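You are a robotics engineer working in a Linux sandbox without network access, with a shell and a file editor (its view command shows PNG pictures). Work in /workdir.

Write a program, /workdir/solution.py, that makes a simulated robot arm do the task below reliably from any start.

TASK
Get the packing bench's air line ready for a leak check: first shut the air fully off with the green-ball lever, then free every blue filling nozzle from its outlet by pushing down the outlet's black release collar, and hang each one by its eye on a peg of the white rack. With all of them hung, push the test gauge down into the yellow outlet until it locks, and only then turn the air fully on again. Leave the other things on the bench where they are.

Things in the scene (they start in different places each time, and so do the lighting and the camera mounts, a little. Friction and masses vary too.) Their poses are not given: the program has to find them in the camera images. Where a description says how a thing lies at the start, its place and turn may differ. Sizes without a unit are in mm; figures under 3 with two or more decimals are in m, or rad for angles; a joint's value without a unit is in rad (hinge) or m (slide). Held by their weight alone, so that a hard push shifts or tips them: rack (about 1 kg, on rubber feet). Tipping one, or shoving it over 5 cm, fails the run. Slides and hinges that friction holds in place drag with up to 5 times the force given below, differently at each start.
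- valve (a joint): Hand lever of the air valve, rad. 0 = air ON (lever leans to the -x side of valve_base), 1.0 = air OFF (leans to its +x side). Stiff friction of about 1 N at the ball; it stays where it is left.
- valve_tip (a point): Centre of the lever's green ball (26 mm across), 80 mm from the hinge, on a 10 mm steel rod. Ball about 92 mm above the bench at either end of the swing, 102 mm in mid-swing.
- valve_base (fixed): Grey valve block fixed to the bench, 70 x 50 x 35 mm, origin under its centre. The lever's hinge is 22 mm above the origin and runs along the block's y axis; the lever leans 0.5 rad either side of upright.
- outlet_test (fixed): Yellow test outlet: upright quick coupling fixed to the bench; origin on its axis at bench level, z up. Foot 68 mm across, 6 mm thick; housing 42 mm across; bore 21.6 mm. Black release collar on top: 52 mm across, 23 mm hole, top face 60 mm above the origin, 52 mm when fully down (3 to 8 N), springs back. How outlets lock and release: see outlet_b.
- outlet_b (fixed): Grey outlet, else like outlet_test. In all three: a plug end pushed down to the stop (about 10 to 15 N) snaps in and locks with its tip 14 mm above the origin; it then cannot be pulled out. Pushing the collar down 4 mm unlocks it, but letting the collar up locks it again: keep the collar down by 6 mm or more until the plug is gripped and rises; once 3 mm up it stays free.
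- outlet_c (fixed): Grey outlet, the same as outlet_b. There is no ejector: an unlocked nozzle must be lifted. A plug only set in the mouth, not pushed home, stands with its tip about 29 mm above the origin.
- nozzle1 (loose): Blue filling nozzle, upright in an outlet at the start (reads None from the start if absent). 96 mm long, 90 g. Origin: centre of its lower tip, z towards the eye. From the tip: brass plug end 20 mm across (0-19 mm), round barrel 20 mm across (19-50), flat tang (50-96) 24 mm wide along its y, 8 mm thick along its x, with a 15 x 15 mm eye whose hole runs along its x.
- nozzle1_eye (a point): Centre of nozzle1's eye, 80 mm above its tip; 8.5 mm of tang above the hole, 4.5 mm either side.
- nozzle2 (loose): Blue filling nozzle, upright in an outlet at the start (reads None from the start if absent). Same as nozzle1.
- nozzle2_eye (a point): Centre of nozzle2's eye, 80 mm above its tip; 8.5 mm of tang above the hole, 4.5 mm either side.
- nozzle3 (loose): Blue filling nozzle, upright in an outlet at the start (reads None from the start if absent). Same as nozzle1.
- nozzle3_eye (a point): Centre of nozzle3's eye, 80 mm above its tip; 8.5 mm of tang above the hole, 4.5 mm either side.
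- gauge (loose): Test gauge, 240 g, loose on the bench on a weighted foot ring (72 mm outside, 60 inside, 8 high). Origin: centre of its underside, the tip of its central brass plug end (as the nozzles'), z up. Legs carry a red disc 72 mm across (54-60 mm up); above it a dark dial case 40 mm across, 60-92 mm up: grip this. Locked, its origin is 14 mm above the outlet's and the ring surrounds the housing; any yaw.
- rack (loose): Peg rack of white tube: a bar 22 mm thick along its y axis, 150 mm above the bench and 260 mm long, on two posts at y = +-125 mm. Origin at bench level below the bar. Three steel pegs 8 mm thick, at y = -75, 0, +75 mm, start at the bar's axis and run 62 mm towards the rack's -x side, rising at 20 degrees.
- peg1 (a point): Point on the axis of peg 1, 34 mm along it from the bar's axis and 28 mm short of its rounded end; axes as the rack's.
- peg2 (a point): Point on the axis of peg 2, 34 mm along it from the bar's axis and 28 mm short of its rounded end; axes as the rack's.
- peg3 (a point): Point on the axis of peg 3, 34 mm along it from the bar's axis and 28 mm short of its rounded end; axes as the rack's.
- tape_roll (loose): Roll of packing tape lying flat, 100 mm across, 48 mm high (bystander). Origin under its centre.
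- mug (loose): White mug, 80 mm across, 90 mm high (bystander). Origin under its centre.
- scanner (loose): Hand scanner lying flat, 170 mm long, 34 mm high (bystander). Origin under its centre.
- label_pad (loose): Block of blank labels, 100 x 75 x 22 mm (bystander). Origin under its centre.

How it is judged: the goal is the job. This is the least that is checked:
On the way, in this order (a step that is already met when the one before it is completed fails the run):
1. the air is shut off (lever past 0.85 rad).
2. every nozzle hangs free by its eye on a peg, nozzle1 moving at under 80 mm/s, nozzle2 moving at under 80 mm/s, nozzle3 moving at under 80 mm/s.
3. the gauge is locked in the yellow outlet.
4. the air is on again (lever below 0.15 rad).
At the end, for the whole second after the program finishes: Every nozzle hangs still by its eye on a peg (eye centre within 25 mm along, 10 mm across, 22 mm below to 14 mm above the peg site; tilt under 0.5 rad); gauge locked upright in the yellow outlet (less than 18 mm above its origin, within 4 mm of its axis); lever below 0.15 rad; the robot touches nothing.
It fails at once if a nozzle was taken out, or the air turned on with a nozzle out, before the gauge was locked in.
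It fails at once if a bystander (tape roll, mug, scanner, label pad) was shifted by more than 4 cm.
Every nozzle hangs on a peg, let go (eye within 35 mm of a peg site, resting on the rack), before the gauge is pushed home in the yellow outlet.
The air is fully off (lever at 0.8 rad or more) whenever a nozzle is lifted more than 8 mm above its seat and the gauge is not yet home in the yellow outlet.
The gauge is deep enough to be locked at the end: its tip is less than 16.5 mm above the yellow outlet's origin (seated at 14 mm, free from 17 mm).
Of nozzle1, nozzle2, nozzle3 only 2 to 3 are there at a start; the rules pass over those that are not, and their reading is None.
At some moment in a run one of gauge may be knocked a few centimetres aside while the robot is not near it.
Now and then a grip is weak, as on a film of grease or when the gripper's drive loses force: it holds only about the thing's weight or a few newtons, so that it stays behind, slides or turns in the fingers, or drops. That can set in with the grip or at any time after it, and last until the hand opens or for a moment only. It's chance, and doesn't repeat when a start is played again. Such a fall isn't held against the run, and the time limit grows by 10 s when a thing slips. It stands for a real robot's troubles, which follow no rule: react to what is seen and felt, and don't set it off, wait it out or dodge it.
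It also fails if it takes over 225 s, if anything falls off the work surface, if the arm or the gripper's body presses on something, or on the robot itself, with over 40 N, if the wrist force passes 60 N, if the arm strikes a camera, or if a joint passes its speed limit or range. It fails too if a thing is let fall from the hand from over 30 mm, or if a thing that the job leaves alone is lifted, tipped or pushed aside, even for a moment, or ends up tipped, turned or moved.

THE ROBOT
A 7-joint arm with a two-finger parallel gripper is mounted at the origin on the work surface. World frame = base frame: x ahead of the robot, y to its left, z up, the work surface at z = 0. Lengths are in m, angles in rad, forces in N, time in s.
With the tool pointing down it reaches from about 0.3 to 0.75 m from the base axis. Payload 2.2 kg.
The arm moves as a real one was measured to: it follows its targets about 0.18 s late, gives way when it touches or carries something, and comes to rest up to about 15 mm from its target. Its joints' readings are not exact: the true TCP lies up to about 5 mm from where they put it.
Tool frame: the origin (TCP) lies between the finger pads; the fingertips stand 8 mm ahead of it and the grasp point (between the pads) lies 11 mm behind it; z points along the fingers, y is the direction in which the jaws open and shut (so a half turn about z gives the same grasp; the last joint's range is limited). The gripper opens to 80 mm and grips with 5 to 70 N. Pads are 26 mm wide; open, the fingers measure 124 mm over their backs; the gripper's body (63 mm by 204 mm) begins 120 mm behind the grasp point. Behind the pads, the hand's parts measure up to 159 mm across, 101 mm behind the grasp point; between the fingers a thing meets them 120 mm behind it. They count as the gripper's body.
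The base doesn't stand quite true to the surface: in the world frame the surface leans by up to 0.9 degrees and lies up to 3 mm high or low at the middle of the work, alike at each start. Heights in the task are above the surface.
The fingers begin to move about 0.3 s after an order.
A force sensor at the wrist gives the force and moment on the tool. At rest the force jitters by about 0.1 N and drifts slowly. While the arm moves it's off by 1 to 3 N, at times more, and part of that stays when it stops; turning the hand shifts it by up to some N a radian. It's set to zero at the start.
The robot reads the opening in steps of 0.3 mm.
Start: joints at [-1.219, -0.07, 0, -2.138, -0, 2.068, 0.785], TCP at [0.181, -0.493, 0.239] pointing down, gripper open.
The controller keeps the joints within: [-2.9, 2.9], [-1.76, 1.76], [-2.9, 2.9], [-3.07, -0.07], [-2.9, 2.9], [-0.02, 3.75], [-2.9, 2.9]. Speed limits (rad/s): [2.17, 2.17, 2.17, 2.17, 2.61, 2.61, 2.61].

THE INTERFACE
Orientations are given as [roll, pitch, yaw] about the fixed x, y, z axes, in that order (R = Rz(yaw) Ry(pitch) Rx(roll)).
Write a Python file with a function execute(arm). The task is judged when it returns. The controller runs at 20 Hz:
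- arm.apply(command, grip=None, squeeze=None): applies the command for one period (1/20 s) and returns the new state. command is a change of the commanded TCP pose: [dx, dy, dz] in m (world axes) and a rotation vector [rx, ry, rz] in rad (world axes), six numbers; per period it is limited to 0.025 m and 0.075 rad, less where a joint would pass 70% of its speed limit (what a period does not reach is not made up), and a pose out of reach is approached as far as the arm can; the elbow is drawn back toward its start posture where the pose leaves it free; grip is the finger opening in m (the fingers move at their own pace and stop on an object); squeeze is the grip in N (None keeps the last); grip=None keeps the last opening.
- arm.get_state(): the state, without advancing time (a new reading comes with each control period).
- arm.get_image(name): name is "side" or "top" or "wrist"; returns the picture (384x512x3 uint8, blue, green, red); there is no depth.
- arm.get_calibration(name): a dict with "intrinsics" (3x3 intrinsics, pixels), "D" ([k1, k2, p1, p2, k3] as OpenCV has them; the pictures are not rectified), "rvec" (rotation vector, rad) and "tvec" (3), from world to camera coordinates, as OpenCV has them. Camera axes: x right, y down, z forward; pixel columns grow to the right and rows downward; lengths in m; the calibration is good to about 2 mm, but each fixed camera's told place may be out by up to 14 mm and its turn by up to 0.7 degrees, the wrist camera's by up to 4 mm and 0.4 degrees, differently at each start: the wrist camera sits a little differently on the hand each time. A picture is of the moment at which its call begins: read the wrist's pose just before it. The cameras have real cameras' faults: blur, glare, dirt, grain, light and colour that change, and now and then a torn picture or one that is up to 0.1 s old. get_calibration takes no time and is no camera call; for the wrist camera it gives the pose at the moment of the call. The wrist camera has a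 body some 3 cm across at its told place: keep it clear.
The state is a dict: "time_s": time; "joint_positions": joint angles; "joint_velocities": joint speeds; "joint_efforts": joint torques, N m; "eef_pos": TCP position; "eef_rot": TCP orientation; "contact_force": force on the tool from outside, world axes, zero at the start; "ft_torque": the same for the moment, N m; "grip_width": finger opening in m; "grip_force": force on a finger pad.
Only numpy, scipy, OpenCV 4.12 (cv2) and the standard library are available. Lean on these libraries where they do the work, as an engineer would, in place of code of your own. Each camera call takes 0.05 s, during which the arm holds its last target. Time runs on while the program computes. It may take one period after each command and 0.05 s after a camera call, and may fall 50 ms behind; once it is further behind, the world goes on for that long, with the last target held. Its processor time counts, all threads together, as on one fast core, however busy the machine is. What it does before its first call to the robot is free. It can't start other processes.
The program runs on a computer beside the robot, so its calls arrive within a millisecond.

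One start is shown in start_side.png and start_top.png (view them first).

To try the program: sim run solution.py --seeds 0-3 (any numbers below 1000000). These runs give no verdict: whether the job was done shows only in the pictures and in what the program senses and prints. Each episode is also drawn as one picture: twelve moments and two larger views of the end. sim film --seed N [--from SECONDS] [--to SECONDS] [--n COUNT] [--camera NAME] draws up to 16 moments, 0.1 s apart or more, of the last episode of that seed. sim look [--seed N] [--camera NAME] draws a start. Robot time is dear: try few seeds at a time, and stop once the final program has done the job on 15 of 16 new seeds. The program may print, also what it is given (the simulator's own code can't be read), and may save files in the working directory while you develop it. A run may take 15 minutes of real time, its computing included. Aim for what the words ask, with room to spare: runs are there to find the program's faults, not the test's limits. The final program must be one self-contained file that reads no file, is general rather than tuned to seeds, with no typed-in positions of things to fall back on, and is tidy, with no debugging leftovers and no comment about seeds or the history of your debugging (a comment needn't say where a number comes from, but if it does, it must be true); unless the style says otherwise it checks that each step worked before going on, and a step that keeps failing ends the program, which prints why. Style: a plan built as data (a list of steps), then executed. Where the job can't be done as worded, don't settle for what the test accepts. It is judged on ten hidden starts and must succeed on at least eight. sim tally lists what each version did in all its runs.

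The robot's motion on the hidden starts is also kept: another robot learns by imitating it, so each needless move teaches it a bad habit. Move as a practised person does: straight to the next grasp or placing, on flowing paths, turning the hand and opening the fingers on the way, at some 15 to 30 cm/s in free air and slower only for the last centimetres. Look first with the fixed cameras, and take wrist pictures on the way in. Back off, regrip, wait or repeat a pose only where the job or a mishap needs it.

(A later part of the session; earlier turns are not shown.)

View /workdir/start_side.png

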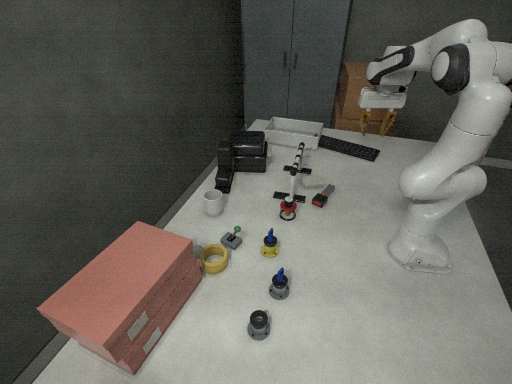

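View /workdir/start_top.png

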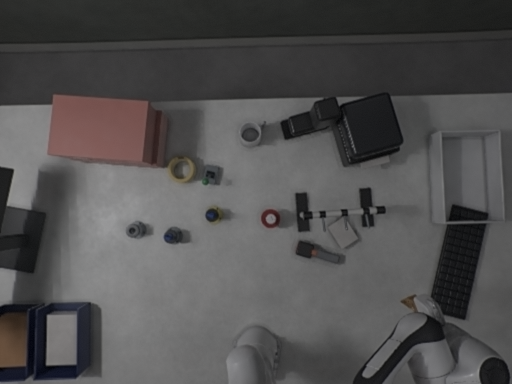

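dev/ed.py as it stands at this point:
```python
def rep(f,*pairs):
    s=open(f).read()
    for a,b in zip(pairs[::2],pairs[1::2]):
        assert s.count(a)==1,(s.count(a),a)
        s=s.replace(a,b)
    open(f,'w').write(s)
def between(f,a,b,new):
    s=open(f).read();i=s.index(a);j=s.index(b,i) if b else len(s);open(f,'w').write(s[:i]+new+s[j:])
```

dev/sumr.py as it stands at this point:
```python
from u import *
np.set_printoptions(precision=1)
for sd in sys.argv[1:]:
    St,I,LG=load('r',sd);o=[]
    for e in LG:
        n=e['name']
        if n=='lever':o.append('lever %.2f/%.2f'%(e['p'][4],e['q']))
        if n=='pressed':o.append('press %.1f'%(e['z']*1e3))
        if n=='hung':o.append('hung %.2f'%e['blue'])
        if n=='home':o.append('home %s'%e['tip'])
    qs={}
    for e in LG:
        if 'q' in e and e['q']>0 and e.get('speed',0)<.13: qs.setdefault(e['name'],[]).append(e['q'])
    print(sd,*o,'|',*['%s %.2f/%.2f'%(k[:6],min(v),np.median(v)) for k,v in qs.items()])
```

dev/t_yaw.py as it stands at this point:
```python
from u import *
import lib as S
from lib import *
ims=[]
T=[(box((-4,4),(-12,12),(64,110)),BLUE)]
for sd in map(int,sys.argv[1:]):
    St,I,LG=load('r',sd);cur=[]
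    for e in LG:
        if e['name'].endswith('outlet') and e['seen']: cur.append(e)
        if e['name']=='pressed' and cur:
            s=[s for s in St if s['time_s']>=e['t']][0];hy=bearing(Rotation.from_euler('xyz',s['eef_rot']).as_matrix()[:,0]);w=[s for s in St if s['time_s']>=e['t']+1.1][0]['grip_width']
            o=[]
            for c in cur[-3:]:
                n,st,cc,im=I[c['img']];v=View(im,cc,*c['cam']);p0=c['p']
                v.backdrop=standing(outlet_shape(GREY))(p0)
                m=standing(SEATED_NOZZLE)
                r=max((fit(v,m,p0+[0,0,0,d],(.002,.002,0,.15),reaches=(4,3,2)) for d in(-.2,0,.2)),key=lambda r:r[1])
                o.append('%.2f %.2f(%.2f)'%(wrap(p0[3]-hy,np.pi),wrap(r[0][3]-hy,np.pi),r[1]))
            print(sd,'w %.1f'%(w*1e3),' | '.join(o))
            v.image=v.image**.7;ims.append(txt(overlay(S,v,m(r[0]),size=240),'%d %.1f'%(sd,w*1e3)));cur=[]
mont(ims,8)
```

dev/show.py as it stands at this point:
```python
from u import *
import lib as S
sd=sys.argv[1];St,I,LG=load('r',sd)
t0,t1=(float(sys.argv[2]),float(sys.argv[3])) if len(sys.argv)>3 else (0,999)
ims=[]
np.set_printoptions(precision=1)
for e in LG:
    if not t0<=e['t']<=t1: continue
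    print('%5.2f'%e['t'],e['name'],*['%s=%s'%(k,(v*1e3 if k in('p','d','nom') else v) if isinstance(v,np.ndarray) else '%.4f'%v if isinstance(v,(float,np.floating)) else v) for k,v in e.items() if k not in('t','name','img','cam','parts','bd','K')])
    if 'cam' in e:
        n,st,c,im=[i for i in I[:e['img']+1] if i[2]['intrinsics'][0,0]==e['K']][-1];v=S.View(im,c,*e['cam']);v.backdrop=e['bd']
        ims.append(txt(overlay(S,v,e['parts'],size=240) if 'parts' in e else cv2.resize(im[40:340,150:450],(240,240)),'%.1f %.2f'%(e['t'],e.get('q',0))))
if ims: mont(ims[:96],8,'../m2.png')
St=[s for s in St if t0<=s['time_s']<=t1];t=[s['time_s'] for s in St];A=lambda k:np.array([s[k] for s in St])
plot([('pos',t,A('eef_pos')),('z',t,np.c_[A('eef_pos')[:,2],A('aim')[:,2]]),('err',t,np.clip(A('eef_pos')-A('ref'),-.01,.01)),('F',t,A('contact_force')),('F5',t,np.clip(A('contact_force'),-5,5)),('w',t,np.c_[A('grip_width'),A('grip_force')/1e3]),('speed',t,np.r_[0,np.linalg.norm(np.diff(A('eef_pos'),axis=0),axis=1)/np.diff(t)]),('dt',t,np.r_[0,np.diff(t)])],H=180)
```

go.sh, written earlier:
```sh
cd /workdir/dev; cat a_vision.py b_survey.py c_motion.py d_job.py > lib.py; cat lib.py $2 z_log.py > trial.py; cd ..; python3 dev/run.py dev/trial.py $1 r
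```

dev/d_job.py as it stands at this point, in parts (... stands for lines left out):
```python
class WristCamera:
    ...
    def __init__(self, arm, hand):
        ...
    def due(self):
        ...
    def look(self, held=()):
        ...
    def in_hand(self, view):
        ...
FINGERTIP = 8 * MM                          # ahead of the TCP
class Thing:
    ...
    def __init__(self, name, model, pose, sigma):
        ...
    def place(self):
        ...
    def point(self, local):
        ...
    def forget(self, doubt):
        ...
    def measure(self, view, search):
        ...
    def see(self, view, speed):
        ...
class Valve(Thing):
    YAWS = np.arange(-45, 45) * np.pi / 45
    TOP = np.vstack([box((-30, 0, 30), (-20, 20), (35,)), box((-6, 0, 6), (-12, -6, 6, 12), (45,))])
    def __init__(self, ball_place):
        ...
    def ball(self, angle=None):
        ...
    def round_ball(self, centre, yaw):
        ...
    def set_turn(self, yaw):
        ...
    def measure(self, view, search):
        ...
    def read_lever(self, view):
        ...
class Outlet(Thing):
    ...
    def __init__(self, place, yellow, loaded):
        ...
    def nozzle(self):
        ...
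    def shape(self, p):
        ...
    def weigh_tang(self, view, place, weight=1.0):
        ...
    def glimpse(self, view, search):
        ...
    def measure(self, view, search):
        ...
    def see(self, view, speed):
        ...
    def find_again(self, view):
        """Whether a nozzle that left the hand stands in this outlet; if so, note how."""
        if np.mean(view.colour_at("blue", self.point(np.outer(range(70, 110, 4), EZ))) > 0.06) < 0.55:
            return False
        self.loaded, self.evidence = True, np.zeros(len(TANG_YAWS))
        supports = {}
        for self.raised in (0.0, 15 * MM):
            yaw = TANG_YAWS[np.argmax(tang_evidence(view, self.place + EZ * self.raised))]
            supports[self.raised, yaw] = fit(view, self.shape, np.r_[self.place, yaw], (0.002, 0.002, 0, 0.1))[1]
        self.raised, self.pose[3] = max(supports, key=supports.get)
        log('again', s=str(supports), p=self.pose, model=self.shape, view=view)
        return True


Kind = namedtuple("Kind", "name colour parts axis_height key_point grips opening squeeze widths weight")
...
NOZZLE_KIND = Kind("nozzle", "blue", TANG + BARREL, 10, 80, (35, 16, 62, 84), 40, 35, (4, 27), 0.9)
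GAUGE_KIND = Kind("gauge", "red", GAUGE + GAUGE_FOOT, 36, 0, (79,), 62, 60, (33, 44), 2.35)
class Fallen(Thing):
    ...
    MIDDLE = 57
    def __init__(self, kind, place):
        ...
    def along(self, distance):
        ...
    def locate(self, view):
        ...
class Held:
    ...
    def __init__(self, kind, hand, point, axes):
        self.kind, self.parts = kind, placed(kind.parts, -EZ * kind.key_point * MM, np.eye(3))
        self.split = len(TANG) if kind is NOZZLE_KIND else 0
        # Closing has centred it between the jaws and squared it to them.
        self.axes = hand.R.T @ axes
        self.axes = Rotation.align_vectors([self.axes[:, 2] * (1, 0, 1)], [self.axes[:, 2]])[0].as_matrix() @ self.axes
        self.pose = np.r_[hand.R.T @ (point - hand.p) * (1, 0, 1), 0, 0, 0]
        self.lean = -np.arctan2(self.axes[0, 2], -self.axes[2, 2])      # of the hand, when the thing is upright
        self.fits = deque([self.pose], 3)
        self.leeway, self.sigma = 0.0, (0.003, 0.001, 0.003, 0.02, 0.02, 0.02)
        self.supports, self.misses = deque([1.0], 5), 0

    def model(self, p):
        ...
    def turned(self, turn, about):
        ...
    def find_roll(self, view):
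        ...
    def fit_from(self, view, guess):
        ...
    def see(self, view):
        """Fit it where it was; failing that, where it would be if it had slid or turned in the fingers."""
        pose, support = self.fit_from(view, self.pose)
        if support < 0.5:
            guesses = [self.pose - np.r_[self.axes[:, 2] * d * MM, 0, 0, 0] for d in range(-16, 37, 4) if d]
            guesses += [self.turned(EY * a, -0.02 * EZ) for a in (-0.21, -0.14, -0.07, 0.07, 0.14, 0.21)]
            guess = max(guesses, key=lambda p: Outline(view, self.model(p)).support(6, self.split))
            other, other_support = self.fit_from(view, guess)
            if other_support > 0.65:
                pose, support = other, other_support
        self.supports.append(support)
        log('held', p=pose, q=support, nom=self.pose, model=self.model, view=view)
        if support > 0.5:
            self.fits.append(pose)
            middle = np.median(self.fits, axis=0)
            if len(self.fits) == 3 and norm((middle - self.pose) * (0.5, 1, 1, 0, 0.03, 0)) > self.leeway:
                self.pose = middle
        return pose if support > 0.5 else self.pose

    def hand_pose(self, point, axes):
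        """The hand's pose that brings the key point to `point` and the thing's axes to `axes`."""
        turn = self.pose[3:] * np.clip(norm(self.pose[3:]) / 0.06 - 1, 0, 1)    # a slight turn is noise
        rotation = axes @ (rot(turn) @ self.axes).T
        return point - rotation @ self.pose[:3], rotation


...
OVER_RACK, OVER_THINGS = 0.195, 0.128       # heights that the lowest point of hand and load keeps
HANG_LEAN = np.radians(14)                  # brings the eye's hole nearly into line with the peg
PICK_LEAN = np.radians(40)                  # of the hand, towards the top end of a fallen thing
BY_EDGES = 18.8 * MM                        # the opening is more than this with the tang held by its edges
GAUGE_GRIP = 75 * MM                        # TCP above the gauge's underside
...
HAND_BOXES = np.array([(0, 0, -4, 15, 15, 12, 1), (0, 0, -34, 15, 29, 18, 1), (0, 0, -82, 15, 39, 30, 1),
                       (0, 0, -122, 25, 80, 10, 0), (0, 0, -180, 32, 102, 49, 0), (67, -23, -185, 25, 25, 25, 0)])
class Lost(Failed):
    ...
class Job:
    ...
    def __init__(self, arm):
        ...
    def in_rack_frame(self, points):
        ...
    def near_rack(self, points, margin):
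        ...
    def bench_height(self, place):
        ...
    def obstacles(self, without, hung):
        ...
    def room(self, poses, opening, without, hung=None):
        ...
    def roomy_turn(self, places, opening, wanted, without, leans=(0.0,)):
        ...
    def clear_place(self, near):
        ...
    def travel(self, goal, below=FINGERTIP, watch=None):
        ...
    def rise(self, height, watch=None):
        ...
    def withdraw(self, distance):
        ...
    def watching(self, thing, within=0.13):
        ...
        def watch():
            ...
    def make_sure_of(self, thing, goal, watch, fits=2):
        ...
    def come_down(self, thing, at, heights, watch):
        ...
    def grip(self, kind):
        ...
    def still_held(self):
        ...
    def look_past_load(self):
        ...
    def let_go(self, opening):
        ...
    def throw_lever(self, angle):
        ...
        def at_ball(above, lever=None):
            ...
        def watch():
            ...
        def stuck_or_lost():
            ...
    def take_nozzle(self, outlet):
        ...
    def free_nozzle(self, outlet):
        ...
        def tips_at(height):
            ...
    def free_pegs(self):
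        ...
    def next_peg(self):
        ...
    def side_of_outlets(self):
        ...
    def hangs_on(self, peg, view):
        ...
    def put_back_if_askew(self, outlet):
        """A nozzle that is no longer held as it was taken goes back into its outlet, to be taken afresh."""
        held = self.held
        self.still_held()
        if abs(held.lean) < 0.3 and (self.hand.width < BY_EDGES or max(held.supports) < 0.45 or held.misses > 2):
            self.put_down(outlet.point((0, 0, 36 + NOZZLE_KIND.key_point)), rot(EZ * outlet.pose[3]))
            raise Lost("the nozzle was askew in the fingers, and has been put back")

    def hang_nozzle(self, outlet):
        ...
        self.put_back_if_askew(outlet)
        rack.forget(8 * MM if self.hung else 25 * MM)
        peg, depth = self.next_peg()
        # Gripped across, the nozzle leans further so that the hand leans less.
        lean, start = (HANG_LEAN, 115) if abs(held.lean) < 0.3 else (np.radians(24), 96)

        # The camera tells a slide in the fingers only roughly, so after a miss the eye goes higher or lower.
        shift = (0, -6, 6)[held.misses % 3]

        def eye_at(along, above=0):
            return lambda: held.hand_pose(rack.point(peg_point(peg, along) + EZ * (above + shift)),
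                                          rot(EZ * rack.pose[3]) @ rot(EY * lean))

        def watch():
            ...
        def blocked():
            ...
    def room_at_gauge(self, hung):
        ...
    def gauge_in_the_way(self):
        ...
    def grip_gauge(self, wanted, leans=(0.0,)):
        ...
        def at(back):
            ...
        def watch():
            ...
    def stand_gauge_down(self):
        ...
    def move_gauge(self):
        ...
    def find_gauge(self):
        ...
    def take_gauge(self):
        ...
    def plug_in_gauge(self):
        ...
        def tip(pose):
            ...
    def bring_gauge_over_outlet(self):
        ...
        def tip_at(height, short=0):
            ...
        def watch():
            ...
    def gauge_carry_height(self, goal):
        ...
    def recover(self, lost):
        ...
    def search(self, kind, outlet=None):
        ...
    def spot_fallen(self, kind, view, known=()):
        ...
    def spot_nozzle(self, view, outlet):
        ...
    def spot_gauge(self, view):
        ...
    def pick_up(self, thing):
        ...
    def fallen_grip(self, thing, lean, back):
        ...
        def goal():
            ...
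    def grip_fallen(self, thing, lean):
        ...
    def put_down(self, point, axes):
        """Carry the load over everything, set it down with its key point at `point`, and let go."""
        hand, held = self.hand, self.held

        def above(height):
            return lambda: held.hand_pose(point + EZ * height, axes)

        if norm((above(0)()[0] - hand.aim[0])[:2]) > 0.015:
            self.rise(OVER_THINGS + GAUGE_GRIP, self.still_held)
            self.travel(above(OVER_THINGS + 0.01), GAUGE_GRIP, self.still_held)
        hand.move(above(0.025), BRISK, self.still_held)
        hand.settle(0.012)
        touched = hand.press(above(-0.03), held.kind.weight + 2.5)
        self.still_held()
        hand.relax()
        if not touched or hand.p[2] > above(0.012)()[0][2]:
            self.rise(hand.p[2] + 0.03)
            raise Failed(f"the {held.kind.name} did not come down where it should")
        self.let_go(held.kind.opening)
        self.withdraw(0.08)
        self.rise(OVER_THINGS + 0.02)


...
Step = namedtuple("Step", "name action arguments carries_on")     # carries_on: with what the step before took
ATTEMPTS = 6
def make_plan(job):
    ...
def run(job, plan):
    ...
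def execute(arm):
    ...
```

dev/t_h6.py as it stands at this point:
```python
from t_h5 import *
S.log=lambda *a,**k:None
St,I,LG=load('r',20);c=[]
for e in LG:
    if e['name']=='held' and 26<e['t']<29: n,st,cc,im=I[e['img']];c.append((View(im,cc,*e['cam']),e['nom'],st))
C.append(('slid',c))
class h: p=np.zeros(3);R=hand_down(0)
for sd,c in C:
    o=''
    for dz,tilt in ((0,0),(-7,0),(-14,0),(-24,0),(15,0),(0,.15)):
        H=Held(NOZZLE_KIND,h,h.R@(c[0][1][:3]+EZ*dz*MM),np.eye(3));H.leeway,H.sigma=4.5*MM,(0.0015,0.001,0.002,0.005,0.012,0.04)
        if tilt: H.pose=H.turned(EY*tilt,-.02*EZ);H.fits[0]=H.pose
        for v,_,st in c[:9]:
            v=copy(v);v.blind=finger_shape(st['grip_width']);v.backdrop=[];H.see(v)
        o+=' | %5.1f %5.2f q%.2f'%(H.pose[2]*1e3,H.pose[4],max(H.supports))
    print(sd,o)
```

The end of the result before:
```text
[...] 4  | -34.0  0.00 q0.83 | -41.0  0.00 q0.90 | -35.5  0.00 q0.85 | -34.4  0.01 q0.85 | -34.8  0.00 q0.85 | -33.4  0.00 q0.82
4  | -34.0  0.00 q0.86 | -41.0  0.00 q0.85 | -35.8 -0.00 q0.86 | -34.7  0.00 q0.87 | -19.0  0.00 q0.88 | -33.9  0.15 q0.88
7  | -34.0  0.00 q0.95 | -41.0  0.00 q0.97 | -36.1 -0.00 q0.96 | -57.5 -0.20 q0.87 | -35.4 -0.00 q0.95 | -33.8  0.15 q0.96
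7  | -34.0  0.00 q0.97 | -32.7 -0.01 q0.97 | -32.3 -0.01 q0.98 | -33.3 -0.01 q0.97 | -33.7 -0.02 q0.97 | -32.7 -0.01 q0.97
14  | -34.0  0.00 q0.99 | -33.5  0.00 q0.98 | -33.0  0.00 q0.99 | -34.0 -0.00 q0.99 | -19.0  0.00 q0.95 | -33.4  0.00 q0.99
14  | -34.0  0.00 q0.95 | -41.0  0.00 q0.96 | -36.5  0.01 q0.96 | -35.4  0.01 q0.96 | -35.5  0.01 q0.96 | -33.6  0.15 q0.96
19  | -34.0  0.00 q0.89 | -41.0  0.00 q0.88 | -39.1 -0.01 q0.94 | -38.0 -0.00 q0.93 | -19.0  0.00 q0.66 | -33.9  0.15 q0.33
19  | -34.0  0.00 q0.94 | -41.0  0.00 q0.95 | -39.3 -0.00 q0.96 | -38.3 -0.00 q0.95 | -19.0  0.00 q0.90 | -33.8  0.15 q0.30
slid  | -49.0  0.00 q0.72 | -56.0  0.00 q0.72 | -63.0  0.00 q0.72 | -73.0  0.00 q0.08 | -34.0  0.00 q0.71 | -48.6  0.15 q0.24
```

```bash
cd /workdir/dev; python3 - <<'E'
from ed import *
f='d_job.py'
between(f,'        self.supports.append','    def hand_pose','''        log('held', p=pose, q=support, nom=self.pose, model=self.model, view=view)
        if support > 0.5:
            self.fits.append(pose)
            middle = np.median(self.fits, axis=0)
            if len(self.fits) == 3 and self.distance_to(middle) > self.leeway:
                self.pose = middle
        self.confirmed.append(support > 0.4 and self.distance_to(pose) < 6 * MM)
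        return pose if support > 0.5 else self.pose

    def distance_to(self, pose):
        return norm((pose - self.pose) * (0.5, 1, 1, 0, 0.03, 0))

''')
rep(f,'self.supports, self.misses = deque([1.0], 5), 0','self.confirmed, self.misses = deque([True], 5), 0',
'max(held.supports) < 0.45','not any(held.confirmed)','(0, -6, 6)[','(0, 6, -6)[',
'''        touched = hand.press(above(-0.03), held.kind.weight + 2.5)
''','''        touched = hand.press(above(-0.03), held.kind.weight + 2.5)
''',
'''            self.rise(hand.p[2] + 0.03)
''','''            self.rise(hand.p[2] + 0.03)
            hand.settle(4 * MM)
''',
'''        hand.settle(0.012)
        touched''','''        hand.settle(6 * MM)
        touched''',
'''        """Whether a nozzle that left the hand stands in this outlet; if so, note how."""
        if np.mean(view.colour_at("blue", self.point(np.outer(range(70, 110, 4), EZ))) > 0.06) < 0.55:''',
'''        """Whether a nozzle that left the hand stands in this outlet; if so, note how."""
        if np.mean(view.colour_at("blue", self.point(np.outer(range(66, 106, 4), EZ))) > 0.05) < 0.5:''')
rep('t_h6.py','max(H.supports)','sum(H.confirmed)')
E
cat a_vision.py b_survey.py c_motion.py d_job.py > lib.py; python3 t_h6.py | cut -c1-90;  bash go.sh 202 inj6.py; python3 sumr.py 202;  python3 t_yaw.py 202; python3 show.py 202 | grep again
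```

```text
202  | -34.0  0.00 q5.00 | -32.5 -0.01 q4.00 | -34.2 -0.02 q5.00 | -33.2 -0.02 q5.00 | -33
202  | -34.0  0.00 q5.00 | -41.0  0.00 q5.00 | -36.5 -0.00 q5.00 | -37.4 -0.00 q5.00 | -35
100  | -34.0  0.00 q5.00 | -41.0  0.00 q5.00 | -38.5 -0.02 q5.00 | -37.5 -0.01 q5.00 | -19
100  | -34.0  0.00 q5.00 | -41.0  0.00 q5.00 | -36.3  0.00 q5.00 | -37.2 -0.00 q5.00 | -35
100  | -34.0  0.00 q5.00 | -41.0  0.00 q5.00 | -39.1 -0.01 q5.00 | -38.1 -0.00 q5.00 | -19
101  | -34.0  0.00 q5.00 | -41.0  0.00 q5.00 | -36.5 -0.00 q5.00 | -37.4 -0.01 q5.00 | -35
101  | -34.0  0.00 q5.00 | -41.0  0.00 q5.00 | -36.6  0.00 q5.00 | -37.6 -0.00 q5.00 | -19
103  | -34.0  0.00 q5.00 | -41.0  0.00 q5.00 | -35.7 -0.00 q5.00 | -34.6 -0.00 q5.00 | -35
103  | -34.0  0.00 q5.00 | -41.0  0.00 q5.00 | -35.7 -0.00 q5.00 | -34.7  0.00 q5.00 | -19
21  | -34.0  0.00 q5.00 | -41.0  0.00 q5.00 | -39.9  0.00 q5.00 | -38.8  0.01 q5.00 | -19.
21  | -34.0  0.00 q5.00 | -30.7  0.01 q5.00 | -32.2  0.01 q5.00 | -31.2  0.01 q5.00 | -31.
22  | -34.0  0.00 q5.00 | -41.0  0.00 q5.00 | -36.6  0.00 q5.00 | -37.6 -0.00 q5.00 | -35.
22  | -34.0  0.00 q5.00 | -41.0  0.00 q5.00 | -39.3 -0.00 q5.00 | -38.2  0.00 q5.00 | -19.
22  | -34.0  0.00 q5.00 | -41.0  0.00 q5.00 | -39.9 -0.00 q5.00 | -41.0 -0.01 q5.00 | -19.
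23  | -34.0  0.00 q5.00 | -41.0  0.00 q5.00 | -36.6 -0.00 q5.00 | -37.3 -0.01 q5.00 | -19.
23  | -34.0  0.00 q5.00 | -41.0  0.00 q5.00 | -36.2  0.00 q5.00 | -37.3 -0.00 q5.00 | -35.
4  | -34.0  0.00 q5.00 | -41.0  0.00 q5.00 | -35.4 -0.01 q5.00 | -34.2 -0.00 q5.00 | -34.6
4  | -34.0  0.00 q5.00 | -41.0  0.00 q5.00 | -35.5  0.00 q5.00 | -34.4  0.01 q5.00 | -34.8
4  | -34.0  0.00 q5.00 | -41.0  0.00 q5.00 | -35.8 -0.00 q5.00 | -34.7  0.00 q5.00 | -19.0
7  | -34.0  0.00 q5.00 | -41.0  0.00 q5.00 | -36.1 -0.00 q5.00 | -57.5 -0.20 q5.00 | -35.4
7  | -34.0  0.00 q5.00 | -32.7 -0.01 q4.00 | -32.3 -0.01 q5.00 | -33.3 -0.01 q5.00 | -33.7
14  | -34.0  0.00 q5.00 | -33.5  0.00 q5.00 | -33.0  0.00 q5.00 | -34.0 -0.00 q5.00 | -19.
14  | -34.0  0.00 q5.00 | -41.0  0.00 q5.00 | -36.5  0.01 q5.00 | -35.4  0.01 q5.00 | -35.
19  | -34.0  0.00 q5.00 | -41.0  0.00 q5.00 | -39.1 -0.01 q5.00 | -38.0 -0.00 q5.00 | -19.
19  | -34.0  0.00 q5.00 | -41.0  0.00 q5.00 | -39.3 -0.00 q5.00 | -38.3 -0.00 q5.00 | -19.
slid  | -49.0  0.00 q0.00 | -56.0  0.00 q0.00 | -63.0  0.00 q0.00 | -73.0  0.00 q0.00 | -3
seed 202: ran (58.58 s, 0.23 s of it while the program computed)
  peaks (forces smoothed over 0.04 s; joint_speed as a share of its limit): {'wrist_N': 21.54, 'joint_speed': 0.46}
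  printed:
      0.0 s  shut the air off
      7.0 s  take the nozzle of the grey outlet
     11.1 s  hang the nozzle
     18.0 s    failed: the nozzle was askew in the fingers, and has been put back
     18.5 s  take the nozzle of the grey outlet
     21.6 s  hang the nozzle
     25.5 s  take the nozzle of the grey outlet
    width 0.018178
     31.8 s  hang the nozzle
     34.7 s    failed: the nozzle was askew in the fingers, and has been put back
     35.2 s  take the nozzle of the grey outlet
     38.9 s  hang the nozzle
     44.3 s  take the gauge
     47.2 s  push the gauge home
     51.8 s  turn the air on
     57.2 s  done
    ID 4ed85839
seed 202 drawn, picture: /workdir/pics/film_65_202.png
1 run

202 lever 0.94/0.47 press 52.3 press 53.0 hung 0.25 press 54.7 press 54.1 hung 0.29 home [-0.7 -0.1 13. ] lever -0.01/0.75 | mount 0.83/0.83 ball 0.25/1.00 valve 0.76/0.78 lever 0.47/0.61 grey o 0.60/0.69 held 0.27/0.85 rack 0.67/0.78 gauge 0.81/0.82 yellow 0.86/0.91
202 w 21.8 -0.00 -0.01(0.84) | -0.01 -0.01(0.82) | 0.02 0.01(0.85)
202 w 21.8 -0.01 -0.01(0.89) | -0.00 -0.03(0.83) | 0.00 0.01(0.82)
202 w 18.2 -0.72 -0.71(0.88) | -0.70 -0.70(0.82) | -0.71 -0.70(0.64)
202 w 21.8 0.00 0.00(0.86) | -0.01 -0.02(0.77) | -0.00 -0.00(0.86)
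18.59 again s={(0.0, np.float64(0.5235987755982988)): 0.700221960830765, (0.015, np.float64(0.5235987755982988)): 0.6081922239549836} p=[550.1 161.7  -3.6 523.6]
35.29 again s={(0.0, np.float64(0.17453292519943295)): 0.7420279387583402, (0.015, np.float64(0.17453292519943295)): 0.6800484025968052} p=[509.7 467.3  -0.7 174.5]
```

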